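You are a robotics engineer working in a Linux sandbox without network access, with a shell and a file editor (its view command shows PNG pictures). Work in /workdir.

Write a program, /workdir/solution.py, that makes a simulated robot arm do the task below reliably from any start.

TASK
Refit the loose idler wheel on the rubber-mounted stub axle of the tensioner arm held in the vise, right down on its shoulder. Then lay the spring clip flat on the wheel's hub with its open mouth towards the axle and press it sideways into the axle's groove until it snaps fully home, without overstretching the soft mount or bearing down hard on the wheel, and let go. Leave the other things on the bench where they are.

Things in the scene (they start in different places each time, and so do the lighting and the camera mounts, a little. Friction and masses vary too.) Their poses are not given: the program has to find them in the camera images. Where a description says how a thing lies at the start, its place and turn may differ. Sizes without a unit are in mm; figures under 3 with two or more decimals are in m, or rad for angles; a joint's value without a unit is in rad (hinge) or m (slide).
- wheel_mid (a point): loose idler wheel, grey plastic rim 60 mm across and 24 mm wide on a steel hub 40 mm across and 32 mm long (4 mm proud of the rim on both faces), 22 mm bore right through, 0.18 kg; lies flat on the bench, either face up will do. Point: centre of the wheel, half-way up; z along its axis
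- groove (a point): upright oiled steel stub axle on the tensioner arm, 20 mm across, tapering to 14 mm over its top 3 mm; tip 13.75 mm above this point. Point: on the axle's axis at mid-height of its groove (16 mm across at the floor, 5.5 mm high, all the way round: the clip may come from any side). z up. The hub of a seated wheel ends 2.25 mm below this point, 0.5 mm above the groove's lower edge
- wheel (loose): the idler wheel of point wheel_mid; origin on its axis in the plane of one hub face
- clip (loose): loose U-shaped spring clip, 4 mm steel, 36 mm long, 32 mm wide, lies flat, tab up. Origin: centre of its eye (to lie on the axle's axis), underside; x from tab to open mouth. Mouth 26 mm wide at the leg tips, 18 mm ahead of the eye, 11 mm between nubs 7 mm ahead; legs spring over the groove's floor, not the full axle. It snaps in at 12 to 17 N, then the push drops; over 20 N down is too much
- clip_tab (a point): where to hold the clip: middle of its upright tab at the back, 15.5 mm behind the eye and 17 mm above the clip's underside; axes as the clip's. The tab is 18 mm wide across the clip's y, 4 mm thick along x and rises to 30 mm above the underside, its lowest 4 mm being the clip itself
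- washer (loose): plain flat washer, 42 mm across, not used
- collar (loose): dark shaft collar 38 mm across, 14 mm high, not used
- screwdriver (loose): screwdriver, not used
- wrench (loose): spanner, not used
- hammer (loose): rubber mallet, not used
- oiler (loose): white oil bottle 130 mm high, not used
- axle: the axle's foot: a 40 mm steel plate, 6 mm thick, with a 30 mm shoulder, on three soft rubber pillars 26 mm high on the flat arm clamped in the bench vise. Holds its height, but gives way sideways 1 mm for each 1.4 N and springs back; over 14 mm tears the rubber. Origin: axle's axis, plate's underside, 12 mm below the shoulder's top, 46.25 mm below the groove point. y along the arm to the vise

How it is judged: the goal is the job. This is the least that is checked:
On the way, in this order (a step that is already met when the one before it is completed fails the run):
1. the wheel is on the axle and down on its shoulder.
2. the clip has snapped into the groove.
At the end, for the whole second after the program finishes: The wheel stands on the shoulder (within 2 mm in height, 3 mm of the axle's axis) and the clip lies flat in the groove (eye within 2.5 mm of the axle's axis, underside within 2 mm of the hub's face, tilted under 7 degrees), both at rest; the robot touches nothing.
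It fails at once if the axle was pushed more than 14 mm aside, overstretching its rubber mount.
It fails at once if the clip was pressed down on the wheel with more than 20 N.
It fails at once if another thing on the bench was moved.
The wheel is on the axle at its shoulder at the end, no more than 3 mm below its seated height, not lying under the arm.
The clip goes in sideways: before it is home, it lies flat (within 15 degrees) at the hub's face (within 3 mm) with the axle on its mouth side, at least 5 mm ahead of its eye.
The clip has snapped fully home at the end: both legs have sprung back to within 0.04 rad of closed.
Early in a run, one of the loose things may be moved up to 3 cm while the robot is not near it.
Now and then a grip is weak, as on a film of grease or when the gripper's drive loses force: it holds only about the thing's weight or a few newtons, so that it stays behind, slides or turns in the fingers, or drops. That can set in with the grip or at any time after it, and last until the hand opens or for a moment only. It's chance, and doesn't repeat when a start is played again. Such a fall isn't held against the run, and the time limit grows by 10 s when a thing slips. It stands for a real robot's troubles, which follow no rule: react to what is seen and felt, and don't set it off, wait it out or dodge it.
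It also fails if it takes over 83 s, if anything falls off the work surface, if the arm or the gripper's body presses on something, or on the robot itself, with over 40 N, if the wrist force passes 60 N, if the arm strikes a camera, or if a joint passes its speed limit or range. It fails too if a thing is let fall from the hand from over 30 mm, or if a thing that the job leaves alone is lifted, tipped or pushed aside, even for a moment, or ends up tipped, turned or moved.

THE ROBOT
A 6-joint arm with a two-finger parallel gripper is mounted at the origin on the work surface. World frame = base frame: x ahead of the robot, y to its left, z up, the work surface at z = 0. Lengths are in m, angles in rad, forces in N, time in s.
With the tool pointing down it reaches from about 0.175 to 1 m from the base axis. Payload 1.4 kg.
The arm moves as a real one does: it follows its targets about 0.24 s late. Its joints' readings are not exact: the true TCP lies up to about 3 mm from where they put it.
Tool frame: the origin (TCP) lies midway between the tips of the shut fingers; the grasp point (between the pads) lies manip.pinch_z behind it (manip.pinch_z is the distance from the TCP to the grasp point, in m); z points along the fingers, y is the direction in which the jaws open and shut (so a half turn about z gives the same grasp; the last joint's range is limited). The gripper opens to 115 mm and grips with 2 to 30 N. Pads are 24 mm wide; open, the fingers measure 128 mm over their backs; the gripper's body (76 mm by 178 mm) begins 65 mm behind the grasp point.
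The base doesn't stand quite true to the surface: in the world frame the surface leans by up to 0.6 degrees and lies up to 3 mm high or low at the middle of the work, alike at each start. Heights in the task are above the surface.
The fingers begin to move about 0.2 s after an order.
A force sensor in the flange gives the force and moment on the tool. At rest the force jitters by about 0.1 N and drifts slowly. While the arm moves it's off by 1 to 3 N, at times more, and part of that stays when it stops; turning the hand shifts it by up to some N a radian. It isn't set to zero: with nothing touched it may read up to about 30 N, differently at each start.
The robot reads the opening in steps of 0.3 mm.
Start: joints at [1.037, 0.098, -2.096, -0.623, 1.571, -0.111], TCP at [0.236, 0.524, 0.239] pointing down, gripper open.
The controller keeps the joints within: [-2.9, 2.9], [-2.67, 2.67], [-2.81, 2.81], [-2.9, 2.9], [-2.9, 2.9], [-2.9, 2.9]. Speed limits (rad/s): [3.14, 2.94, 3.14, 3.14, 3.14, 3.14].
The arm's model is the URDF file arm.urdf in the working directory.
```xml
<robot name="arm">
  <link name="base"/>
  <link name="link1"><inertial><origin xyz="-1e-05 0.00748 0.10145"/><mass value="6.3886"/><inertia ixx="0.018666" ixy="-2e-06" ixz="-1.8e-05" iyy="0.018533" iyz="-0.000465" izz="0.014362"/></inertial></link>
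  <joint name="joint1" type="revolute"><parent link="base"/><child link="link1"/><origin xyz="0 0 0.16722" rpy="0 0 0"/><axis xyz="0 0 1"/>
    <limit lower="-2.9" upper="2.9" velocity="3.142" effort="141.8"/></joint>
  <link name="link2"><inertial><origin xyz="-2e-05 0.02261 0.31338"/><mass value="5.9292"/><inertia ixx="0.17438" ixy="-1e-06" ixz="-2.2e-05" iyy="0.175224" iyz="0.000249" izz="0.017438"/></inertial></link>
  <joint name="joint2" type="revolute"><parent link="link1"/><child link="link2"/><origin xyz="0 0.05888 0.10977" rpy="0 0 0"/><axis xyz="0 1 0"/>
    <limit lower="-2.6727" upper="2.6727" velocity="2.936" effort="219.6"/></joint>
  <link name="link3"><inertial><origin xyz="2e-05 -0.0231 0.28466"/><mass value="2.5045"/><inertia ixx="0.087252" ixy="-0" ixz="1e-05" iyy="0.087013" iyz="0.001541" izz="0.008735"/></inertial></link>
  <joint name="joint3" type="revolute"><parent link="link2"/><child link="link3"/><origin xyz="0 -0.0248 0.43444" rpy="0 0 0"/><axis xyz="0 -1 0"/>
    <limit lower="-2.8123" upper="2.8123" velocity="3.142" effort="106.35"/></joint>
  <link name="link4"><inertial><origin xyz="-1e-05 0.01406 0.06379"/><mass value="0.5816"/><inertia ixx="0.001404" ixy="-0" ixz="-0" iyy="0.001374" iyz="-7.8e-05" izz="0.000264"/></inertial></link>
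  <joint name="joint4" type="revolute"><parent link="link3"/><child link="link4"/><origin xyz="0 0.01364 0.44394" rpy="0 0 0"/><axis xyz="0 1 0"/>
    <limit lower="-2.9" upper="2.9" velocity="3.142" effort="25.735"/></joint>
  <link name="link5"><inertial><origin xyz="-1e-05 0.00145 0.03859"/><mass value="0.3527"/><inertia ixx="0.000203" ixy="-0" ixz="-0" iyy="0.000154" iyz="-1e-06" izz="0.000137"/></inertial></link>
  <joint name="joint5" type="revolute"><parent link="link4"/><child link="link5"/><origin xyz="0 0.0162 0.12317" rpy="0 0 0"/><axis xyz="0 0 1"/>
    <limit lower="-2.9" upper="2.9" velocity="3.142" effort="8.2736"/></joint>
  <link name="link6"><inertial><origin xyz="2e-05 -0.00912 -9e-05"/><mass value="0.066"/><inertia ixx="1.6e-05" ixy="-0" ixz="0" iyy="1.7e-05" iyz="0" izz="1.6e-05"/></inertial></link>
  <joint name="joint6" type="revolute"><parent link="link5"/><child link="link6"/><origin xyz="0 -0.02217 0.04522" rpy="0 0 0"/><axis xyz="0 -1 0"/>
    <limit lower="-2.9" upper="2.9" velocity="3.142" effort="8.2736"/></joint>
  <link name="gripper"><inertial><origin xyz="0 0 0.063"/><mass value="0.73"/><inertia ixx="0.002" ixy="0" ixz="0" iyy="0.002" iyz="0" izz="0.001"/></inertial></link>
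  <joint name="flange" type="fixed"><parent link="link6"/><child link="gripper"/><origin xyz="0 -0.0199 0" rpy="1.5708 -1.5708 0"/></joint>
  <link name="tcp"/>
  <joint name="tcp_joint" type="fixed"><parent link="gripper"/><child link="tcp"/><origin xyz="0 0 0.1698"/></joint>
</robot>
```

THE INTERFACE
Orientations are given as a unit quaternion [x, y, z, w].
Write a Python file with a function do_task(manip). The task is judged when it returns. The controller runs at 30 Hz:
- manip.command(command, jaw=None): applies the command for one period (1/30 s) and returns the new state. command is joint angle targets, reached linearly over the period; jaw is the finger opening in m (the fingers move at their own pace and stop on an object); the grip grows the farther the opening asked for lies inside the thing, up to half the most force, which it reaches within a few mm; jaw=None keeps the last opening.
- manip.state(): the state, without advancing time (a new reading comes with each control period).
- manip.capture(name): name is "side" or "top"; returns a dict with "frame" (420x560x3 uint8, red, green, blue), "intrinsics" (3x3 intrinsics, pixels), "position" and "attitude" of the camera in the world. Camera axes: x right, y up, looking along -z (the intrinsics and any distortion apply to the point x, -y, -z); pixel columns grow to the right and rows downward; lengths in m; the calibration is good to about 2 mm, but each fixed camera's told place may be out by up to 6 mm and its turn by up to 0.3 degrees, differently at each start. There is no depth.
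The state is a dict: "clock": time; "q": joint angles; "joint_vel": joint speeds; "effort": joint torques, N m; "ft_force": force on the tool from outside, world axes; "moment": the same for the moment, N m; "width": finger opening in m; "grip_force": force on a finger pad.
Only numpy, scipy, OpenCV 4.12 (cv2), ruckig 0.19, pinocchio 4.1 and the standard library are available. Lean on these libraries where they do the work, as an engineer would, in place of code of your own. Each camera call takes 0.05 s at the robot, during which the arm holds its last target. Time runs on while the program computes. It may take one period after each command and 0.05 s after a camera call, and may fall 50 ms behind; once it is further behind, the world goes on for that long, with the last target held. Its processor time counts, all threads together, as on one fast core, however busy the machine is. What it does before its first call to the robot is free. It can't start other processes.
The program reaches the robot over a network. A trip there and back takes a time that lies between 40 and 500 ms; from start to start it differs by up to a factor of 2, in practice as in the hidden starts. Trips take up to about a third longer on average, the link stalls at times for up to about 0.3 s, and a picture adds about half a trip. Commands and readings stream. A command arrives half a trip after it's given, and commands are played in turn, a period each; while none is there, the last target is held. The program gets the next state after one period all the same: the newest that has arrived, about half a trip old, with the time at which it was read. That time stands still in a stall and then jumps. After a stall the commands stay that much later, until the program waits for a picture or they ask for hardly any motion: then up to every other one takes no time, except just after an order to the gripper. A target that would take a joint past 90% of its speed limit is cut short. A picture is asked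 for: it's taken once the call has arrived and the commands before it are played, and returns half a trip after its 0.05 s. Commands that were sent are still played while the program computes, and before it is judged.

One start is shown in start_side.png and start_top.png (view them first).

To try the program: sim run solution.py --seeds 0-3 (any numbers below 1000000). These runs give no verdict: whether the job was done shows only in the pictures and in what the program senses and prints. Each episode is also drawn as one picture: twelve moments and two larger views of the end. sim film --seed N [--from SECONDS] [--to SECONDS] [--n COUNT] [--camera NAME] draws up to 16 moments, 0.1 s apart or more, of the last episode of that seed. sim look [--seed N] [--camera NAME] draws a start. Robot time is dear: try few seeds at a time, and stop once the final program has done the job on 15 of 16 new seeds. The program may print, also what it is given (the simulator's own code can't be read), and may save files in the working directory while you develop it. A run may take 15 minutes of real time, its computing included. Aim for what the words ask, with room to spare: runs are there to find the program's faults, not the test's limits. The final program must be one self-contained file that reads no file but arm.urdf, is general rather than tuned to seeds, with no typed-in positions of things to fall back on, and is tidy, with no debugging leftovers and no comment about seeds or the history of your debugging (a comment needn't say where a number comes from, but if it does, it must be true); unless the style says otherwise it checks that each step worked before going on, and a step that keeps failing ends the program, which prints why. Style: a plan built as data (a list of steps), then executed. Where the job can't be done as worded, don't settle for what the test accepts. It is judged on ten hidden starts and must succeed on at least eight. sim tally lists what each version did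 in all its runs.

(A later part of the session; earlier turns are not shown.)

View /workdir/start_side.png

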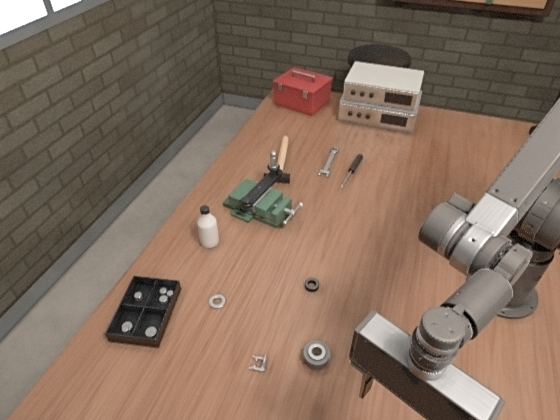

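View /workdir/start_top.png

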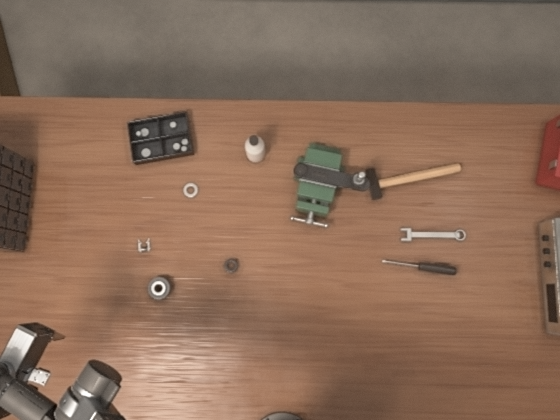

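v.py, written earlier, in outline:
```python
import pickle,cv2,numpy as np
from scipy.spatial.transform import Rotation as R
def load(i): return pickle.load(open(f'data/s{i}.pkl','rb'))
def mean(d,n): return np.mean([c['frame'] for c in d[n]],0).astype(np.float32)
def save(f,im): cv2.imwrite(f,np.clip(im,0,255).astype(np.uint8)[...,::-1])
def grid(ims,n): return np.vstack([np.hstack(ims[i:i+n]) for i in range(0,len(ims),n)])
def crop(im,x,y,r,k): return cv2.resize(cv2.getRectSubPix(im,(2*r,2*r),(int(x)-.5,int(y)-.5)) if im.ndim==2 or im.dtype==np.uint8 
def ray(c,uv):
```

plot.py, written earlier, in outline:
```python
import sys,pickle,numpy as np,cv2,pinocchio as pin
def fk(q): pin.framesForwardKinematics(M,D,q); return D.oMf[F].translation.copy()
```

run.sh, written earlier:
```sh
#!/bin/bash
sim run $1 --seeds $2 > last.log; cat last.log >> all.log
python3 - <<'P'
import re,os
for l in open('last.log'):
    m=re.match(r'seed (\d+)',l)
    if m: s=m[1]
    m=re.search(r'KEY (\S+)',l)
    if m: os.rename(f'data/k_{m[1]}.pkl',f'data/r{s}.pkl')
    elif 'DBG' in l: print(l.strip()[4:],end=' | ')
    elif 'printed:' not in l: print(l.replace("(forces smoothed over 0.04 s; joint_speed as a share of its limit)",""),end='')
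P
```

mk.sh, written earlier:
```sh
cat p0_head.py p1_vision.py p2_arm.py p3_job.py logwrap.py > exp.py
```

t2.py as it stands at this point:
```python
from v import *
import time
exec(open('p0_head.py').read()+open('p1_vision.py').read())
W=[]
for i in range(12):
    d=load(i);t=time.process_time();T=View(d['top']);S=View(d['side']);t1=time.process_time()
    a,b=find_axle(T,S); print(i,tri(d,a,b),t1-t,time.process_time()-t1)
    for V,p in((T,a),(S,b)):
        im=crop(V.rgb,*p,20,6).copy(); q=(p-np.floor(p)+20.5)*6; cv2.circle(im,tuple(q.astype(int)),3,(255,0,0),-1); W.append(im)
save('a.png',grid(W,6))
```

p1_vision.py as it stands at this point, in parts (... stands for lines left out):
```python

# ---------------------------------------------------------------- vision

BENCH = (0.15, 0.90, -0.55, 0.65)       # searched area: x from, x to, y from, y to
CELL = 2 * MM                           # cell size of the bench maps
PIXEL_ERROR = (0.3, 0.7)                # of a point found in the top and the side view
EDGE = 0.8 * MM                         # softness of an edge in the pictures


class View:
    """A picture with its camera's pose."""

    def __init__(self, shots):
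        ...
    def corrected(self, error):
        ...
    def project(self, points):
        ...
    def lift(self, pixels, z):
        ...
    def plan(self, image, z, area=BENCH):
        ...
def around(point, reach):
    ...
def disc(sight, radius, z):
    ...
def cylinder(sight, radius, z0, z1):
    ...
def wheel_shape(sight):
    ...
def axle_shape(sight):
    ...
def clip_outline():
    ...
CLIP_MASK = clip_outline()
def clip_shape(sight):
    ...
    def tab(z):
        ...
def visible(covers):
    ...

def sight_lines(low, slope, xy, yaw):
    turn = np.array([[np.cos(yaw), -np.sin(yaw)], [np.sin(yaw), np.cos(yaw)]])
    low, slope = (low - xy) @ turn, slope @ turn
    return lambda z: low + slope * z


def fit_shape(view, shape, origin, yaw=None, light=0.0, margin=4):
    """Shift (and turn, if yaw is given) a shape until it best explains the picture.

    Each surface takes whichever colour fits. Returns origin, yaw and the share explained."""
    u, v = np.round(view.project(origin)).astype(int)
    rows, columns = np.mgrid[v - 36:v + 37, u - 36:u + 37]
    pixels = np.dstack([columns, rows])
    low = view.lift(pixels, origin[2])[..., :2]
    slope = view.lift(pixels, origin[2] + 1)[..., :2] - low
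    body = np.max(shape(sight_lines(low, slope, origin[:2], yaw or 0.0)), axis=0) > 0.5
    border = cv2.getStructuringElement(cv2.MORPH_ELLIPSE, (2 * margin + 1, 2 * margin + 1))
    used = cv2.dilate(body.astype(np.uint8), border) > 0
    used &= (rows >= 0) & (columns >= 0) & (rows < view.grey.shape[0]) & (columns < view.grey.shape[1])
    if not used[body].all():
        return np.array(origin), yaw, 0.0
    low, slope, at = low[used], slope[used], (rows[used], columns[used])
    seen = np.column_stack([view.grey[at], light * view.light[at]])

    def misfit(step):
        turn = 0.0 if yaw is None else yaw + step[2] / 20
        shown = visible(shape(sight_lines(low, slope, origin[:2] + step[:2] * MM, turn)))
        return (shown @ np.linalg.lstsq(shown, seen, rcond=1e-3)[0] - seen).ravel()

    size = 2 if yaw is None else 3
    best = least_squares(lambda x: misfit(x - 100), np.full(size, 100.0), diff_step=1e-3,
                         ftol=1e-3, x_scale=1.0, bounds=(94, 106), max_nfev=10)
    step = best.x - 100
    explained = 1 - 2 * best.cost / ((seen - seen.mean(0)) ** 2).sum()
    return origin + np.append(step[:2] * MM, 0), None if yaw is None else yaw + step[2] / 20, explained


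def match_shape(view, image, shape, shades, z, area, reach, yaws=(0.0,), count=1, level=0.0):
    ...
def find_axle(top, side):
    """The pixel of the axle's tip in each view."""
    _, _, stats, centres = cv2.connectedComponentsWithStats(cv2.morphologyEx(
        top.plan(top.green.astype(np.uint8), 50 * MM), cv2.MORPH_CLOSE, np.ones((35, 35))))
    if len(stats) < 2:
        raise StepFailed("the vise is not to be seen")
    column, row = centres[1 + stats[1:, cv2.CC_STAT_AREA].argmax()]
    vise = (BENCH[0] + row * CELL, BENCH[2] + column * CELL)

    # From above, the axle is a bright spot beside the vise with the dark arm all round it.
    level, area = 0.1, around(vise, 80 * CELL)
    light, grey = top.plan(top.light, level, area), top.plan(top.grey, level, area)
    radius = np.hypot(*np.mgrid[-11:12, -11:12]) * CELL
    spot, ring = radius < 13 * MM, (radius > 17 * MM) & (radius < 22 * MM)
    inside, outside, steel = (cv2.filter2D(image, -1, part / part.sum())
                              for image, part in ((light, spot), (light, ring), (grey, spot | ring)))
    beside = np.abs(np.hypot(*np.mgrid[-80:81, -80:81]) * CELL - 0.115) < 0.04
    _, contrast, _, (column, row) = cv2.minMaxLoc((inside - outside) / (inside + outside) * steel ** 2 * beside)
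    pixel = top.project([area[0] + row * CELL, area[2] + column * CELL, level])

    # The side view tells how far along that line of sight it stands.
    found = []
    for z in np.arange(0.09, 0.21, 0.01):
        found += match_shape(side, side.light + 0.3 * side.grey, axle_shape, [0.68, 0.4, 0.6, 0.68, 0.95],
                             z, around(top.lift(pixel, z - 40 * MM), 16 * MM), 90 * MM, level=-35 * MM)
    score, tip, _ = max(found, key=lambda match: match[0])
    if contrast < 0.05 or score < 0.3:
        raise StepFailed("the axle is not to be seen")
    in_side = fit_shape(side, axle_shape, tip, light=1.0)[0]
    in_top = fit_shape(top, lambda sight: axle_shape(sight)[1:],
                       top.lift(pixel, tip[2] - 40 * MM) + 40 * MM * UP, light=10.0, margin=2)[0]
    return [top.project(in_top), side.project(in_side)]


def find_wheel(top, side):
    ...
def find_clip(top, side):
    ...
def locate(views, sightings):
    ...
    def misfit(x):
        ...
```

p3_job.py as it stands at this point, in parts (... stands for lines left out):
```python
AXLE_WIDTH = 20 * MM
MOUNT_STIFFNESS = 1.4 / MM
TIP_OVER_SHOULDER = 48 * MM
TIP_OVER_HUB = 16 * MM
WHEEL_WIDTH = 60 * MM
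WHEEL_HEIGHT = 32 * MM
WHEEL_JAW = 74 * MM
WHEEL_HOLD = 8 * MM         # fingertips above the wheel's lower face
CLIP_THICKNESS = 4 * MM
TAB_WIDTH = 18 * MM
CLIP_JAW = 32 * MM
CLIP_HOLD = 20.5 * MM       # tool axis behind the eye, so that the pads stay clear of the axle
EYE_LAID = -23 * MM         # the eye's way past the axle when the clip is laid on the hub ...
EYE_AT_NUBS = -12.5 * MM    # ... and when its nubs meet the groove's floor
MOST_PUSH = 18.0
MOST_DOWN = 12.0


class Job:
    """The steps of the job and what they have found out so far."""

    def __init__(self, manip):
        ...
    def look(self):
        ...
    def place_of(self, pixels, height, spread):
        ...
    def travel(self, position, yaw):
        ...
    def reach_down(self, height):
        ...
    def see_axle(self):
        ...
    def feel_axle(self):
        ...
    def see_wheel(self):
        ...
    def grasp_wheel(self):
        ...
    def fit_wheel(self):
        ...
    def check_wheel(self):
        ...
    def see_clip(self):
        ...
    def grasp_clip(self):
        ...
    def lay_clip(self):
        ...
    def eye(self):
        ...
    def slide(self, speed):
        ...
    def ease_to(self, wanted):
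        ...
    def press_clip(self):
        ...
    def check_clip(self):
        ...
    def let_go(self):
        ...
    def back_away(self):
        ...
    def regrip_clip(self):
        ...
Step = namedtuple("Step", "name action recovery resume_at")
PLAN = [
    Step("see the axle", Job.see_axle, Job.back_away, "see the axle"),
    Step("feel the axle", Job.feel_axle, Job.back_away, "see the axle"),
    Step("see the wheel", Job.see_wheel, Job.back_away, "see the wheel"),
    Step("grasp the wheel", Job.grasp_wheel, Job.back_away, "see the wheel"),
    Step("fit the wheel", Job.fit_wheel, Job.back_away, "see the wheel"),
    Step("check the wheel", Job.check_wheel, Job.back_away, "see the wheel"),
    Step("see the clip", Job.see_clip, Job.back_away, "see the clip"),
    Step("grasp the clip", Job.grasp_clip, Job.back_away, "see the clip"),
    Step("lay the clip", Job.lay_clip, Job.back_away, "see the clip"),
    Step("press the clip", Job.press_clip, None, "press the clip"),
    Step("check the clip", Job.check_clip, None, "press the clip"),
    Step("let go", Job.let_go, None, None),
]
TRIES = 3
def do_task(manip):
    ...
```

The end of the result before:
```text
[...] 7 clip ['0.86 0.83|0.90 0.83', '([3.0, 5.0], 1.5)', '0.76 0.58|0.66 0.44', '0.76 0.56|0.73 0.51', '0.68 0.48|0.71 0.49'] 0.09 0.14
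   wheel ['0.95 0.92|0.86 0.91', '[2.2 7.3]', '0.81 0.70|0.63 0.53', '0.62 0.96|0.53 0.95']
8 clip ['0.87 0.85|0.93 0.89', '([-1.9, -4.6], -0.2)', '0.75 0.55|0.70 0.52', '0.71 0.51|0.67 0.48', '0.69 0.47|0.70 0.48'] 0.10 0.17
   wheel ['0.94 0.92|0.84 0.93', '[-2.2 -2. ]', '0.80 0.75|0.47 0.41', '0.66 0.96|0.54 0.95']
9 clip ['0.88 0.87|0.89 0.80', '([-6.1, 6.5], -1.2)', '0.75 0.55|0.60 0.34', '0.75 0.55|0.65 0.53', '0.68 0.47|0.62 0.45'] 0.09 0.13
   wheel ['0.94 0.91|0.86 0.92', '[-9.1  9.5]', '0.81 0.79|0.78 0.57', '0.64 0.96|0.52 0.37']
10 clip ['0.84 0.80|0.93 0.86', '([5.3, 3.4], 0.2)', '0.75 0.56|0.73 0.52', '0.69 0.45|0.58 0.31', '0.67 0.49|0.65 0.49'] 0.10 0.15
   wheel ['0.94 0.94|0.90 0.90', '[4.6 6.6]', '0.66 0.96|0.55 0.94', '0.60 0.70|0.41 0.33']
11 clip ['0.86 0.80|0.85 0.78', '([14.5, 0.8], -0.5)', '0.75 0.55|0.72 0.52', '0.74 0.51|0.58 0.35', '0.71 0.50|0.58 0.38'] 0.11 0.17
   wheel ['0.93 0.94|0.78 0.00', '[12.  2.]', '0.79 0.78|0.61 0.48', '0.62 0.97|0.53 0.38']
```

```bash
cd /workdir; cat > t3.py <<'E'
from v import *
exec(open('p0_head.py').read()+open('p1_vision.py').read())
W=[]
for i,true in ((0,[.4841,-.0511,.1536]),(2,[.4201,-.157,.1495]),(7,None),(9,None)):
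    d=load(i);T=View(d['top']);S=View(d['side'])
    a,b=find_axle(T,S); z=tri(d,a,b)[0][2]
    for V,p in ((T,a),(S,b)):
        o=V.lift(p,z); c=np.floor(p)+([0,10] if V is S else 0)
        im=crop(V.rgb,*c,22,8).copy(); f=lambda P:((V.project(P)-c+22.5)*8).astype(np.int32)
        for r,h in ((7,0),(15,-48),(20,-54)):
            cv2.polylines(im,[f(np.array([o+heading(t)*r*MM+h*MM*UP for t in np.linspace(0,6.3,30)]))],1,(255,0,0))
        if true: cv2.circle(im,tuple(f(np.array(true))),3,(0,0,255),-1)
        W.append(im)
save('a.png',grid(W,4))
E
python3 t3.py
```

View /workdir/a.png

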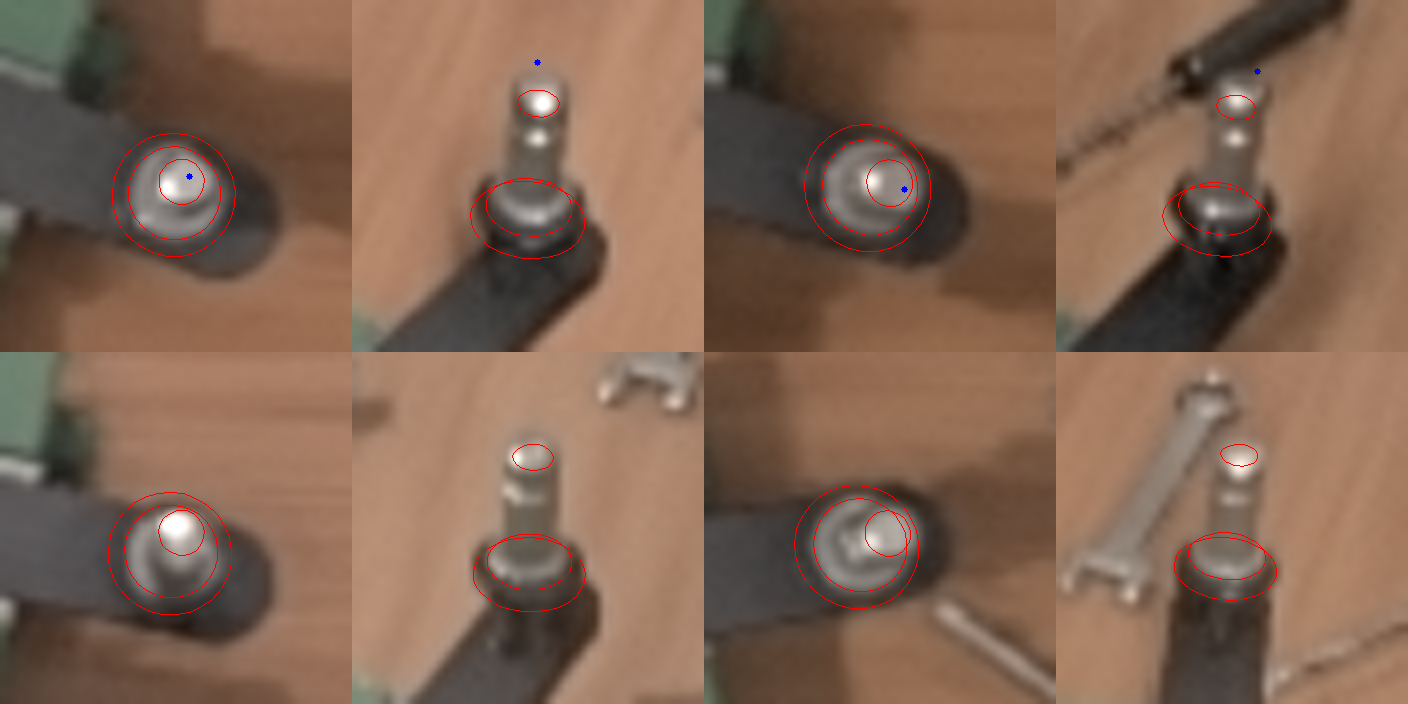

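```bash
cd /workdir; python3 - <<'E'
s=open('p1_vision.py').read()
s=s.replace("light=0.0, margin=4):","light=0.0, margin=4, last_row=np.inf):")
s=s.replace("    low, slope, at = low[used]","    used &= rows <= last_row\n    low, slope, at = low[used]")
s=s.replace("""    in_side = fit_shape(side, axle_shape, tip, light=1.0)[0]
""","""    in_side = tip
    for _ in range(2):
        plate_row = side.project(in_side - 54 * MM * UP)[1]
        in_side = fit_shape(side, axle_shape, in_side, light=1.0, last_row=plate_row + 1)[0]
""")
open('p1_vision.py','w').write(s)
E
OMP_NUM_THREADS=1 python3 t2.py; python3 t3.py
```

View /workdir/a.png

```text
0 (array([ 0.48255457, -0.04911996,  0.14556679]), np.float64(0.0012248770634122905)) 0.03004089600000004 0.113543591
1 (array([0.68018129, 0.00155744, 0.15587882]), np.float64(0.00023288491692962263)) 0.027580676000000026 0.11063941
2 (array([ 0.42354306, -0.15255201,  0.14910118]), np.float64(0.003230679860484123)) 0.02405360000000001 0.13049053899999996
3 (array([ 0.5839601 , -0.21187003,  0.14739019]), np.float64(0.0022996322838234936)) 0.02394119700000008 0.12390923099999984
4 (array([ 0.62693286, -0.23872512,  0.15928852]), np.float64(0.006195478852006673)) 0.02533930299999998 0.11849865300000006
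5 (array([ 0.68118974, -0.09890135,  0.14483803]), np.float64(0.0003497744552940153)) 0.0222256970000001 0.10578705399999988
6 (array([ 0.64103749, -0.24381478,  0.15093986]), np.float64(0.0019971908874925905)) 0.026349963000000143 0.11250511699999999
7 (array([ 0.52748367, -0.07185731,  0.14237376]), np.float64(0.0019837599252282147)) 0.022376941999999955 0.12505171799999992
8 (array([ 0.57021762, -0.08648988,  0.15420737]), np.float64(0.0016119624770294953)) 0.022652324000000057 0.11787189699999989
9 (array([ 0.50264412, -0.21748307,  0.14131424]), np.float64(0.002060239895796767)) 0.023581239999999948 0.11287205400000011
10 (array([ 0.65085469, -0.07635398,  0.15351194]), np.float64(0.008511874105623948)) 0.0237955900000002 0.1278253600000001
11 (array([ 0.54462826, -0.22700443,  0.14767369]), np.float64(0.014199591322221237)) 0.024723988999999946 0.13160936200000029
```

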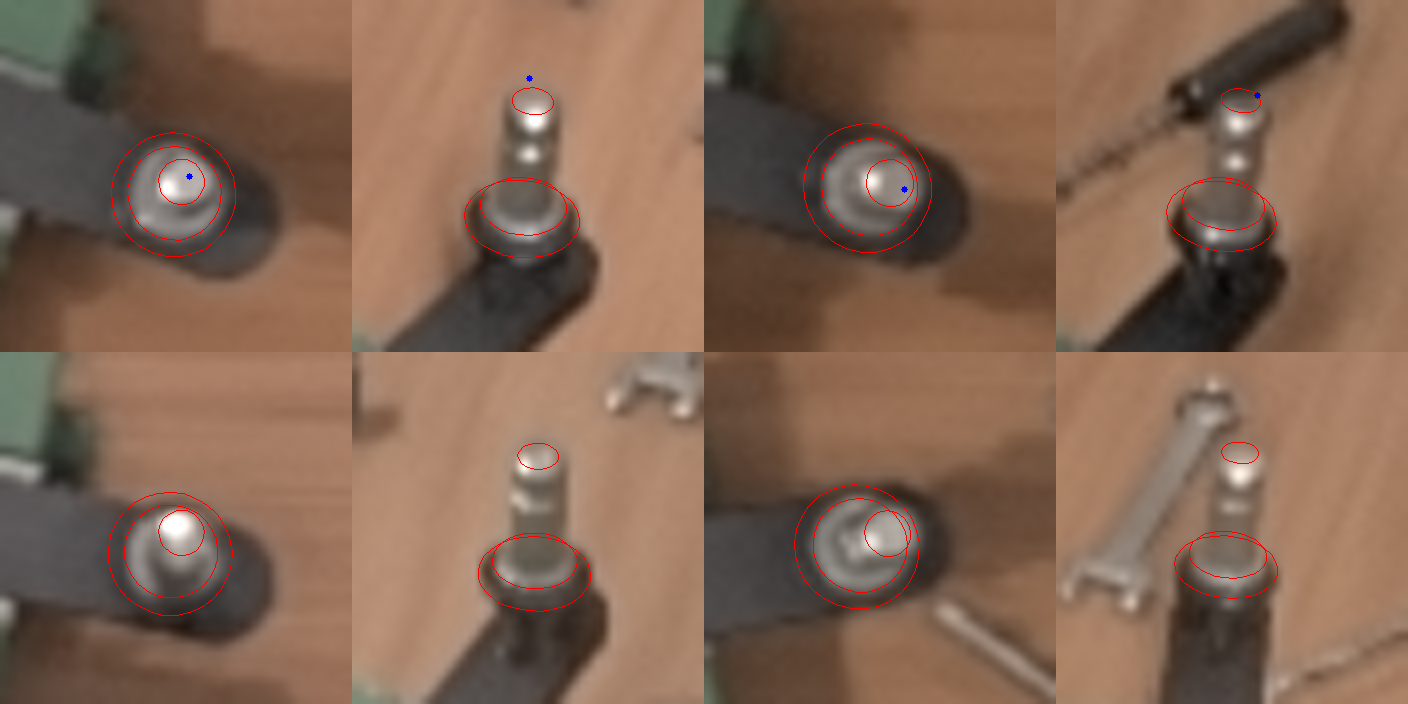

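```bash
cd /workdir; sed -i 's/PIXEL_ERROR = (0.3, 0.7)/PIXEL_ERROR = (0.3, 1.0)/' p1_vision.py; sh mk.sh; time ./run.sh exp.py 3-6
```

```text
seed 3: ran (56.75 s, 0.15 s of it while the program computed)
  peaks : {'wrist_N': 16.73, 'joint_speed': 0.6}
see the axle 0.0 | tip [ 583.7 -211.9  147.4] | feel the axle 0.0 | pinch 2.4 1.9 w 20.4 g 1.6 | pinch 0.4 0.2 w 19.8 g 15.0 | tip [ 583.  -209.3  151.9] | see the wheel 12.0 | wheel [592.3 209.4  31.1] | grasp the wheel 12.0 | pinch 0.0 -0.1 w 59.1 g 15.0 | pinch 0.4 -0.0 w 60.3 g 15.0 | fit the wheel 19.7 | seat -0.8 | check the wheel 27.2 | hub -0.04 | see the clip 30.0 | clip [499.1 383.    0. ] 0.0 | grasp the clip 30.0 | cliptop 5.9 | pinch 1.5 0.6 w 17.8 g 15.2 | lay the clip 37.5 | lay -0.23 | press the clip 44.5 | push 16.8 6.0 eye 3.6 | check the clip 51.2 | tug -3.2 eye -2.5 | home 1.4 eye 0.3 | let go 53.8 |     The wheel is seated and the clip is home.
seed 4: ran (58.34 s, 0.12 s of it while the program computed)
  peaks : {'wrist_N': 15.41, 'joint_speed': 0.6}
see the axle 0.0 | tip [ 626.3 -238.9  158.9] | feel the axle 0.0 | pinch -7.4 -2.3 w 30.1 g 1.6 | pinch 3.1 2.3 w 23.0 g 1.4 | tip [ 632.6 -244.6  154.3] | see the wheel 12.9 | wheel [587.  364.6  29.6] | grasp the wheel 12.9 | pinch -0.8 -0.5 w 60.3 g 15.0 | pinch 1.4 0.2 w 58.3 g 15.0 | fit the wheel 21.3 | seat -2.0 | check the wheel 29.4 | hub -0.04 | see the clip 32.3 | clip [615.7 197.   -1.2] 2.51 | grasp the clip 32.3 | cliptop 4.7 | pinch 1.5 1.3 w 17.8 g 15.2 | lay the clip 40.2 | lay -0.23 | press the clip 47.0 | push 15.0 9.4 eye 1.3 | check the clip 52.6 | tug -3.4 eye -2.9 | home 1.2 eye 0.6 | let go 55.4 |     The wheel is seated and the clip is home.
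seed 5: ran (57.43 s, 0.13 s of it while the program computed)
  peaks : {'wrist_N': 17.09, 'joint_speed': 0.6}
see the axle 0.0 | tip [681.3 -98.9 144.5] | feel the axle 0.0 | pinch -1.3 -1.3 w 19.8 g 15.0 | pinch 0.3 0.5 w 19.8 g 15.0 | tip [682.5 -99.9 152.2] | see the wheel 11.6 | wheel [625.1 180.3  31.5] | grasp the wheel 11.6 | pinch -0.4 -0.2 w 60.0 g 15.0 | pinch 1.0 0.8 w 59.4 g 15.0 | fit the wheel 19.2 | seat -0.6 | check the wheel 26.6 | hub -0.02 | see the clip 29.4 | clip [452.7 375.3   0.9] -0.08 | grasp the clip 29.4 | cliptop 5.8 | pinch 1.5 0.4 w 17.8 g 15.2 | lay the clip 36.8 | lay -0.19 | press the clip 44.0 | push 17.7 12.6 eye 3.2 | check the clip 51.3 | tug -3.2 eye -1.7 | home 1.5 eye 2.4 | let go 54.3 |     The wheel is seated and the clip is home.
seed 6: ran (60.68 s, 0.14 s of it while the program computed)
  peaks : {'wrist_N': 17.37, 'joint_speed': 0.6}
see the axle 0.0 | tip [ 640.9 -243.9  150.8] | feel the axle 0.0 | pinch -1.0 -1.5 w 19.8 g 15.0 | pinch 1.4 0.8 w 19.8 g 15.0 | tip [ 642.8 -244.4  153.3] | see the wheel 12.5 | wheel [381.4 323.8  29.9] | grasp the wheel 12.5 | pinch 2.6 0.0 w 59.7 g 15.0 | pinch 0.0 -0.2 w 59.7 g 15.0 | fit the wheel 21.1 | seat -1.2 | check the wheel 29.3 | hub -0.03 | see the clip 32.4 | clip [ 6.568e+02  2.741e+02 -3.000e-01] 4.77 | grasp the clip 32.4 | cliptop 5.5 | pinch -1.5 -1.0 w 17.8 g 15.1 | lay the clip 39.8 | lay -0.16 | press the clip 47.3 | push 17.1 6.0 eye 4.1 | check the clip 54.9 | tug -3.3 eye -3.5 | home 1.3 eye -0.2 | let go 57.8 |     The wheel is seated and the clip is home.
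seed 3 drawn, picture: /workdir/pics/film_18_3.png
seed 4 drawn, picture: /workdir/pics/film_18_4.png
seed 5 drawn, picture: /workdir/pics/film_18_5.png
seed 6 drawn, picture: /workdir/pics/film_18_6.png
4 run

real	1m30.928s
user	0m0.062s
sys	0m0.024s
```

```bash
cd /workdir; cat > push.py <<'E'
from plot import *
np.set_printoptions(precision=2,suppress=True,linewidth=200)
s,a,b=sys.argv[1],float(sys.argv[2]),float(sys.argv[3])
d=get(s);i0=np.searchsorted(d['t'],a)
f0=d['f'][i0-8:i0].mean(0);m0=d['m'][i0-8:i0].mean(0);q1=d['q'][i0,0];i1=np.searchsorted(d['t'],a+5)
u=d['c'][i1]-d['c'][i0];u[2]=0;u/=np.linalg.norm(u);v=np.cross([0,0,1],u);B=np.array([u,v,[0,0,1]])
for T in np.arange(a,b,float(sys.argv[4]) if len(sys.argv)>4 else .4):
    i=np.searchsorted(d['t'],T)
    if i>=len(d['t']): break
    print('%.1f'%T,B@(d['c'][i]-d['c'][i0]),B@(d['p'][i]-d['c'][i0]),B@(d['f'][i-2:i+1].mean(0)-f0),B@(d['m'][i-2:i+1].mean(0)-m0)/.172,d['w'][i].round(1),d['g'][i].round(1))
E
python3 push.py 5 42.8 56; echo; python3 push.py 6 46 59
```

```text
42.8 [0. 0. 0.] [ 0.01 -0.    1.21] [ 0.02 -0.03  0.02] [-0.01 -0.03 -0.05] 17.8 15.1
43.2 [-0.  -0.  -0.6] [ 0.   -0.06  0.15] [ 0.02 -0.18 -0.46] [-0.17 -0.11  0.02] 17.8 15.1
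43.6 [-0.  -0.  -1.8] [ 0.01  0.01 -1.  ] [ 0.18 -0.19 -0.28] [-0.12 -0.16 -0.02] 17.8 15.1
44.0 [-0. -0. -3.] [-0.01 -0.24 -1.84] [-0.15 -0.02  1.09] [ 0.04 -0.22  0.06] 17.8 15.4
44.4 [ 3.3   0.13 -1.59] [ 0.05 -0.36 -2.09] [-0.64  0.19  3.21] [ 0.13 -0.27  0.11] 17.8 15.9
44.8 [ 6.9   0.17 -1.44] [ 4.19  0.28 -1.91] [-1.05 -1.02  2.59] [-0.64  0.23  0.07] 17.8 15.7
45.2 [10.5   0.21 -1.37] [ 8.03  0.54 -1.79] [-0.51 -0.35  2.73] [-0.36  0.22 -0.02] 17.8 15.5
45.6 [14.1   0.22 -1.37] [11.25  0.4  -1.47] [-1.42 -1.32 -0.12] [-1.42  1.6  -0.15] 17.8 15.0
46.0 [17.65  0.09 -1.46] [14.27  0.19 -1.05] [-5.09 -1.29 -0.58] [-1.23  5.62 -0.09] 17.8 15.0
46.4 [20.31  0.05 -1.55] [16.61 -0.07 -0.84] [-8.29 -1.07  0.17] [-0.88  8.89  0.11] 17.8 15.0
46.8 [22.09 -0.01 -1.62] [18.15 -0.23 -0.81] [-10.22  -0.88   0.2 ] [-0.73 10.96  0.16] 17.8 15.0
47.2 [23.54 -0.03 -1.66] [19.27 -0.37 -0.76] [-11.32  -0.67   0.59] [-0.52 12.34  0.2 ] 17.8 15.0
47.6 [24.85 -0.02 -1.69] [20.22 -0.46 -0.72] [-11.92  -0.44   0.99] [-0.39 13.35  0.1 ] 17.8 15.0
48.0 [26.01  0.02 -1.69] [21.13 -0.49 -0.68] [-12.79  -0.18   1.3 ] [-0.2  14.35  0.11] 17.8 15.0
48.4 [27.01  0.08 -1.67] [21.91 -0.55 -0.59] [-14.1   -0.32   1.79] [-0.08 15.4   0.2 ] 17.8 15.0
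48.8 [27.82  0.17 -1.63] [22.56 -0.52 -0.54] [-14.94  -0.07   1.98] [-0.03 16.15  0.21] 17.8 15.0
49.2 [28.52  0.27 -1.59] [23.13 -0.48 -0.53] [-15.49  -0.22   1.61] [-0.22 16.68  0.23] 17.8 15.0
49.6 [29.15  0.37 -1.55] [23.74 -0.47 -0.49] [-16.06  -0.1    1.88] [-0.11 17.02  0.36] 17.8 15.0
50.0 [29.75  0.5  -1.47] [24.16 -0.44 -0.45] [-16.65   0.05   2.99] [ 0.08 17.53  0.23] 17.8 15.0
50.4 [30.34  0.64 -1.36] [24.55 -0.41 -0.45] [-17.24   0.27   3.24] [ 0.06 18.13  0.25] 17.8 15.0
50.8 [30.94  0.75 -1.25] [25.1  -0.36 -0.44] [-16.95  -0.41   2.64] [-0.38 17.85  0.3 ] 17.8 15.0
51.2 [31.15  0.77 -1.22] [29.56  0.28 -0.78] [-7.35 -1.08  0.44] [-0.76  7.65  0.15] 17.8 15.0
51.6 [28.15  0.61 -1.27] [29.6   0.28 -0.77] [-7.17 -1.08  0.39] [-0.79  7.67  0.14] 17.8 15.0
52.0 [24.16  0.43 -1.33] [27.55  0.12 -0.85] [-4.25 -0.47  0.13] [-0.39  4.9   0.04] 17.8 15.0
52.4 [20.99  0.31 -1.35] [24.14  0.37 -1.43] [-0.33 -0.89  1.05] [-0.66  0.17  0.03] 17.8 15.0
52.8 [19.65  0.17 -1.37] [21.44  0.39 -1.55] [ 2.97 -0.61  0.81] [-0.68 -3.51 -0.02] 17.8 15.0
53.2 [21.98  0.14 -1.41] [20.33  0.34 -1.55] [ 4.44 -0.61  0.33] [-0.65 -5.15 -0.04] 17.8 15.0
53.6 [24.73  0.11 -1.44] [21.97  0.33 -1.38] [ 2.54 -0.48  1.02] [-0.59 -2.99 -0.02] 17.8 15.0
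54.0 [26.09  0.1  -1.49] [24.45  0.03 -0.99] [-0.6  -0.24  0.4 ] [0.03 0.56 0.08] 17.8 15.0
54.4 [26.13  0.1  -1.49] [25.61 -0.12 -1.19] [-1.98 -0.12  1.84] [0.2  2.06 0.04] 17.8 15.0
54.8 [26.13  0.1   0.51] [26.8   0.38 -1.66] [ 0.16 -0.36  0.56] [-0.12 -0.13  0.03] 31.0 0.0
55.2 [26.13  0.1  37.14] [26.59  0.26  0.33] [-0.26 -0.66  0.11] [-0.23 -0.03  0.13] 31.9 0.0
55.6 [26.13  0.1  60.36] [26.55 -0.53 37.53] [-0.46 -0.85  1.01] [-0.24 -0.18  0.  ] 31.9 0.0

46.0 [0. 0. 0.] [-0.01 -0.    2.36] [ 0.13 -0.02 -0.09] [ 0.01 -0.   -0.01] 17.8 15.0
46.4 [-0.  -0.  -0.5] [-0.02 -0.01  0.13] [-0.07  0.29 -0.01] [ 0.11 -0.    0.05] 17.8 15.0
46.8 [-0.  -0.  -1.7] [-0.01  0.01 -0.91] [-0.39  0.14  0.01] [0.07 0.06 0.06] 17.8 15.0
47.2 [-0.  -0.  -2.9] [-0.02 -0.28 -1.71] [-0.63  0.24  0.96] [ 0.15 -0.1   0.15] 17.8 15.3
47.6 [ 2.7   0.1  -1.54] [-0.03 -0.53 -1.98] [-0.67  0.49  4.42] [ 0.56 -0.47  0.16] 17.8 16.2
48.0 [ 6.3   0.14 -1.33] [ 3.28  0.1  -1.9 ] [-1.44 -0.46  4.51] [-0.33  0.32 -0.01] 17.8 16.0
48.4 [ 9.9   0.21 -1.19] [ 7.49  0.57 -1.79] [-0.77  0.6   3.39] [-0.18  0.31 -0.03] 17.8 15.8
48.8 [13.5   0.25 -1.15] [10.52  0.44 -1.45] [-3.25 -0.46  1.31] [-1.13  3.1  -0.11] 17.8 15.2
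49.2 [16.72  0.18 -1.19] [13.33  0.3  -1.11] [-6.9  -0.67  0.82] [-1.03  7.04 -0.02] 17.8 15.2
49.6 [18.96  0.12 -1.25] [15.23  0.21 -0.86] [-9.33 -0.7   0.42] [-0.94  9.82  0.  ] 17.8 15.2
50.0 [20.55  0.08 -1.33] [16.55  0.12 -0.66] [-10.81  -0.45   0.29] [-0.74 11.62  0.08] 17.8 15.3
50.4 [21.93  0.07 -1.41] [17.57  0.07 -0.52] [-11.73  -0.37   0.16] [-0.67 12.94  0.04] 17.8 15.3
50.8 [23.16  0.02 -1.49] [18.5   0.   -0.43] [-12.6   -0.5    0.55] [-0.52 14.02  0.06] 17.8 15.3
51.2 [24.22 -0.01 -1.54] [19.3  -0.12 -0.44] [-13.52  -0.23   0.53] [-0.42 15.02  0.11] 17.8 15.4
51.6 [25.16  0.   -1.59] [19.99 -0.21 -0.41] [-14.41  -0.06   1.03] [-0.25 15.77  0.17] 17.8 15.4
52.0 [25.96  0.04 -1.6 ] [20.62 -0.24 -0.39] [-14.99   0.37   1.45] [-0.13 16.56  0.2 ] 17.8 15.4
52.4 [26.7   0.11 -1.6 ] [21.26 -0.28 -0.32] [-15.22   0.29   1.57] [ 0.01 16.54  0.17] 17.8 15.4
52.8 [27.42  0.14 -1.61] [22.04 -0.24 -0.3 ] [-15.26   0.08   1.2 ] [-0.15 16.61  0.06] 17.8 15.4
53.2 [28.1   0.21 -1.62] [22.53 -0.21 -0.3 ] [-15.75   0.04   1.35] [-0.17 17.29  0.09] 17.8 15.4
53.6 [28.7   0.25 -1.61] [22.95 -0.18 -0.28] [-16.35   0.07   2.18] [-0.15 17.83  0.05] 17.8 15.4
54.0 [29.3   0.29 -1.56] [23.35 -0.14 -0.26] [-16.77  -0.05   2.4 ] [-0.2  18.39  0.1 ] 17.8 15.4
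54.4 [29.9   0.33 -1.5 ] [24.02 -0.21 -0.13] [-16.21   0.16   2.61] [-0.   17.58  0.21] 17.8 15.4
54.8 [30.13  0.35 -1.49] [28.2   0.28 -0.5 ] [-8.21 -0.59  1.04] [-0.42  8.55  0.06] 17.8 15.7
55.2 [27.13  0.22 -1.52] [28.24  0.29 -0.51] [-8.49 -0.56  0.88] [-0.4   8.69  0.09] 17.8 15.7
55.6 [23.14  0.06 -1.58] [26.12  0.1  -0.55] [-5.73 -0.44 -0.06] [-0.24  5.88  0.08] 17.8 15.7
56.0 [19.61 -0.04 -1.64] [22.94 -0.1  -1.14] [-1.12  0.61  1.88] [0.31 1.14 0.13] 17.8 15.6
56.4 [18.27 -0.01 -1.59] [20.09 -0.09 -1.48] [2.47 0.35 3.02] [ 0.37 -3.    0.04] 17.8 15.6
56.8 [19.72  0.07 -1.5 ] [18.76 -0.07 -1.57] [4.11 0.48 3.17] [ 0.3  -4.94  0.01] 17.8 15.8
57.2 [22.52  0.15 -1.4 ] [19.68  0.01 -1.54] [2.94 0.57 3.54] [ 0.22 -3.8   0.09] 17.8 15.9
57.6 [23.98  0.19 -1.29] [22.25  0.2  -1.5 ] [-0.72 -0.18  3.89] [-0.15 -0.2   0.05] 17.8 16.0
58.0 [24.13  0.19  0.52] [23.54  0.24 -1.42] [-2.27 -0.08  3.37] [-0.24  1.66  0.02] 17.8 15.8
58.4 [24.13  0.19 12.54] [24.53  0.73 -0.35] [0.12 0.02 0.53] [ 0.03 -0.08  0.  ] 31.9 0.0
58.8 [24.13  0.19 60.24] [24.47 -0.11 31.43] [-0.67 -0.33  0.12] [ 0.02 -0.02  0.01] 31.9 0.0
```

```bash
cd /workdir; python3 -c "
from plot import *
np.set_printoptions(precision=2,suppress=True,linewidth=200)
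d=get(6);log=pickle.load(open('data/r6.pkl','rb'))[0];e=np.array([l[2]['effort'] for l in log]);i0=np.searchsorted(d['t'],46)
print(d['q'][i0])
print(pin.computeFrameJacobian(M,D,d['q'][i0],F,pin.LOCAL_WORLD_ALIGNED))
for T in np.arange(46,58,.6):
    i=np.searchsorted(d['t'],T)
    print('%.2f'%T,(d['q'][i]-d['qc'][i-9])*1e3,e[i-3:i].mean(0)-e[i0], d['p'][i,2]-d['c'][i,2])
"
```

```text
[-0.52  0.46 -1.88 -0.77  1.57  1.51]
[[ 0.28 -0.11  0.45 -0.18  0.11 -0.  ]
 [ 0.62  0.07 -0.26  0.11  0.18 -0.  ]
 [-0.   -0.68  0.49 -0.17 -0.    0.  ]
 [ 0.    0.5  -0.5   0.5   0.87 -0.  ]
 [ 0.    0.87 -0.87  0.87 -0.5  -0.  ]
 [ 1.    0.   -0.    0.   -0.   -1.  ]]
46.00 [-0.01 -1.16  0.31  1.47 -0.04 -0.01] [ 0.    0.09  0.11  0.07 -0.01  0.03] 2.359600290653617
46.60 [-0.    0.08 -0.   -0.31 -0.05 -0.01] [ 0.09  0.22 -0.07  0.05  0.08 -0.01] 0.8968639146621342
47.20 [-0.01 -0.08  0.27 -0.6  -0.02 -0.01] [ 0.09  0.64 -0.42  0.21  0.04 -0.01] 1.1870266141199295
47.80 [-1.06  1.16  0.18 -1.79 -0.08  0.55] [ 4.66 -3.55 -1.57  1.62  0.07 -0.05] -0.547454633126506
48.40 [ 0.43  0.22 -0.67  0.16 -0.11  0.42] [ 4.21 -4.9   0.12  1.35  0.12 -0.02] -0.59341081080197
49.00 [-0.32  0.03 -0.13  0.19 -1.48  0.4 ] [ 7.04 -5.27  1.18  1.19  0.92 -0.08] -0.09145041569462364
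49.60 [-1.76 -0.8  -0.28  0.39 -4.36  0.15] [ 9.83 -2.73  1.43  1.11  1.82 -0.07] 0.3961447692228717
50.20 [-2.66 -1.49 -0.43  0.52 -6.05  0.08] [11.4  -0.59  1.62  1.01  2.28 -0.04] 0.7844215792779039
50.80 [-3.25 -1.92 -0.44  0.6  -7.21  0.03] [12.47  0.87  1.69  1.01  2.64 -0.11] 1.0556900422207889
51.40 [-3.8  -1.98 -0.38  0.55 -8.2  -0.05] [13.47  0.85  1.53  1.    2.91 -0.01] 1.1282759751366598
52.00 [-4.18 -2.07 -0.26  0.58 -8.94 -0.06] [14.09  1.05  1.35  1.01  3.13 -0.03] 1.2132355611568357
52.60 [-4.2  -2.04 -0.    0.74 -9.17 -0.07] [14.06  0.92  0.92  0.95  3.23 -0.01] 1.2766389500015975
53.20 [-4.47 -2.12 -0.05  0.7  -9.47 -0.01] [14.7   1.17  1.02  0.94  3.29  0.01] 1.323086487890464
53.80 [ -4.78  -2.15  -0.04   0.7  -10.05  -0.02] [15.28  1.22  1.09  0.93  3.43 -0.05] 1.3086455293613142
54.40 [ -4.77  -2.11   0.1    0.51 -10.24  -0.11] [15.28  0.96  0.91  1.04  3.54 -0.01] 1.3751259204956625
55.00 [-1.67 -1.76 -0.04  1.21 -3.54 -0.1 ] [ 9.18  0.11  0.96  0.78  1.65 -0.05] 0.9977915172337362
55.60 [ 0.64 -1.49  0.46  1.54 -2.16  0.25] [ 3.65 -0.77  0.11  0.63  1.35 -0.29] 1.0328218319507698
56.20 [ 0.78 -0.25  0.17  0.05  1.7  -0.07] [-0.27  1.02 -0.88  0.34  0.02 -0.34] 0.23207042158782087
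56.80 [ 0.66  0.15  0.16 -0.15  0.88  0.27] [-2.49  0.45 -1.22  0.57 -0.93 -0.25] -0.0679526765800631
57.40 [-0.82  0.08 -0.28 -0.66 -1.2  -0.  ] [ 2.85 -0.48 -0.48  1.03 -0.35 -0.03] -0.16271089745825407
```

```bash
cd /workdir; sed -i 's/MOST_PUSH = 18.0/MOST_PUSH = 18.3/' p3_job.py; sh mk.sh; ./run.sh exp.py 2;  ./run.sh exp.py 7-11
```

```text
seed 2: ran (59.13 s, 0.12 s of it while the program computed)
  peaks : {'wrist_N': 17.5, 'joint_speed': 0.59}
see the axle 0.0 | tip [ 423.2 -152.6  149. ] | feel the axle 0.0 | pinch -2.1 -2.0 w 21.0 g 1.4 | pinch -4.4 -2.0 w 24.1 g 1.4 | tip [ 420.  -156.7  149.6] | see the wheel 12.4 | wheel [473.5 348.2  30.4] | grasp the wheel 12.4 | pinch 0.6 -0.0 w 58.8 g 15.0 | pinch 0.7 0.2 w 60.6 g 15.0 | fit the wheel 20.8 | seat -1.6 | check the wheel 28.9 | hub -0.05 | see the clip 32.1 | clip [497.5 282.8  -0.6] 2.02 | grasp the clip 32.1 | cliptop 5.0 | pinch -1.5 -1.8 w 17.8 g 15.3 | lay the clip 39.8 | lay -0.3 | press the clip 46.8 | push 17.4 12.6 eye 3.4 | check the clip 53.5 | tug -3.2 eye -1.7 | home 1.4 eye 1.9 | let go 56.1 |     The wheel is seated and the clip is home.
seed 2 drawn, picture: /workdir/pics/film_19_2.png
1 run
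seed 7: ran (56.43 s, 0.18 s of it while the program computed)
  peaks : {'wrist_N': 16.05, 'joint_speed': 0.6}
see the axle 0.0 | tip [527.3 -71.9 142.4] | feel the axle 0.0 | pinch 0.8 0.4 w 19.8 g 15.0 | pinch -1.1 -1.1 w 19.8 g 15.0 | tip [525.8 -72.1 148.8] | see the wheel 12.1 | wheel [649.  233.3  30.9] | grasp the wheel 12.1 | pinch 3.1 -0.2 w 60.0 g 15.0 | pinch 0.0 0.3 w 59.7 g 15.0 | fit the wheel 20.0 | seat -1.1 | check the wheel 27.4 | hub 0.02 | see the clip 30.3 | clip [576.7 338.4  -0. ] 3.96 | grasp the clip 30.3 | cliptop 5.8 | pinch -1.5 -0.6 w 17.8 g 15.3 | lay the clip 37.6 | lay 0.02 | press the clip 44.6 | push 16.1 7.2 eye 4.6 | check the clip 50.7 | tug -3.2 eye -1.3 | home 1.3 eye 2.3 | let go 53.4 |     The wheel is seated and the clip is home.
seed 8: ran (58.54 s, 0.1 s of it while the program computed)
  peaks : {'wrist_N': 16.39, 'joint_speed': 0.6}
see the axle 0.0 | tip [570.3 -86.4 154.4] | feel the axle 0.0 | pinch 0.8 0.5 w 19.5 g 15.0 | pinch 5.9 1.9 w 27.0 g 1.7 | tip [574.9 -82.1 152.3] | see the wheel 12.8 | wheel [611.6 184.1  32.7] | grasp the wheel 12.8 | pinch -1.5 -0.0 w 59.7 g 15.0 | pinch -0.4 -0.2 w 60.0 g 15.0 | fit the wheel 20.9 | seat -0.7 | check the wheel 28.4 | hub -0.03 | see the clip 31.3 | clip [490.1 396.5   1.7] 3.48 | grasp the clip 31.3 | cliptop 6.1 | pinch 1.4 0.2 w 17.8 g 15.1 | lay the clip 38.7 | lay -0.03 | press the clip 45.5 | push 16.7 7.1 eye 4.7 | check the clip 52.5 | tug -3.4 eye -1.9 | home 1.3 eye 1.9 | let go 55.3 |     The wheel is seated and the clip is home.
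seed 9: ran (71.24 s, 0.33 s of it while the program computed)
  peaks : {'wrist_N': 17.0, 'joint_speed': 0.6}
see the axle 0.0 | tip [ 502.9 -217.5  141.3] | feel the axle 0.0 | pinch -2.1 -2.0 w 19.8 g 15.0 | pinch -3.8 -2.0 w 24.1 g 1.2 | tip [ 500.  -221.2  154.7] | see the wheel 11.2 | wheel [563.9 334.3  29.5] | grasp the wheel 11.2 | pinch 1.1 -0.1 w 59.1 g 15.0 | pinch -0.5 -0.1 w 60.3 g 15.0 | fit the wheel 19.3 | seat None | check the wheel 28.1 | hub -0.03 | see the clip 31.0 | clip [394.8 317.3  -0.7] 4.04 | grasp the clip 31.0 | cliptop 5.1 | pinch -0.6 -0.9 w 17.8 g 15.3 | lay the clip 38.7 |     'lay the clip' failed: the clip slipped out of the fingers
see the clip 44.6 | clip [394.1 317.5  -0.9] 4.06 | grasp the clip 44.6 | cliptop 5.1 | pinch -1.5 -0.3 w 17.8 g 15.2 | lay the clip 51.6 | lay 0.06 | press the clip 58.7 | push 17.2 12.1 eye 2.9 | check the clip 65.4 | tug -3.3 eye -2.2 | home 1.3 eye 1.5 | let go 68.2 |     The wheel is seated and the clip is home.
seed 10: ran (58.31 s, 0.12 s of it while the program computed)
  peaks : {'wrist_N': 17.64, 'joint_speed': 0.6}
see the axle 0.0 | tip [650.2 -76.5 153.3] | feel the axle 0.0 | pinch -7.0 -2.2 w 28.1 g 1.8 | pinch -0.5 -0.1 w 19.5 g 15.0 | tip [654.3 -82.6 154.5] | see the wheel 12.0 | wheel [594.4 288.6  29.3] | grasp the wheel 12.0 | pinch 1.4 -0.0 w 60.0 g 15.0 | pinch 2.0 0.1 w 59.4 g 15.0 | fit the wheel 19.9 | seat -1.4 | check the wheel 27.7 | hub -0.04 | see the clip 30.6 | clip [469.  448.7  -0.9] 3.7 | grasp the clip 30.6 | cliptop 6.4 | pinch 1.4 0.3 w 17.8 g 15.1 | lay the clip 38.0 | lay -0.03 | press the clip 44.9 | push 17.6 11.0 eye 6.8 | check the clip 52.6 | tug -3.2 eye -0.2 | home 1.4 eye 3.0 | let go 55.4 |     The wheel is seated and the clip is home.
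seed 11: ran (60.07 s, 0.15 s of it while the program computed)
  peaks : {'wrist_N': 16.99, 'joint_speed': 0.61}
see the axle 0.0 | tip [ 543.3 -227.3  147.3] | feel the axle 0.0 | pinch -4.4 -2.5 w 23.0 g 1.9 | pinch 2.8 2.1 w 19.5 g 15.0 | tip [ 548.1 -230.6  148.4] | see the wheel 12.5 | wheel [492.7 461.3  32. ] | grasp the wheel 12.5 | pinch -0.9 -0.3 w 60.3 g 15.0 | pinch -0.1 0.4 w 58.8 g 15.0 | fit the wheel 21.1 | seat -2.6 | check the wheel 29.4 | hub -0.02 | see the clip 32.3 | clip [ 5.772e+02  2.533e+02 -2.000e-01] 5.31 | grasp the clip 32.3 | cliptop 5.2 | pinch 1.5 0.5 w 17.8 g 15.1 | lay the clip 40.1 | lay -0.02 | press the clip 47.5 | push 16.9 5.5 eye 5.7 | check the clip 54.5 | tug -3.3 eye -0.9 | home 1.3 eye 2.4 | let go 57.1 |     The wheel is seated and the clip is home.
seed 7 drawn, picture: /workdir/pics/film_24_7.png
seed 8 drawn, picture: /workdir/pics/film_24_8.png
seed 9 drawn, picture: /workdir/pics/film_24_9.png
seed 10 drawn, picture: /workdir/pics/film_24_10.png
seed 11 drawn, picture: /workdir/pics/film_24_11.png
5 run
```

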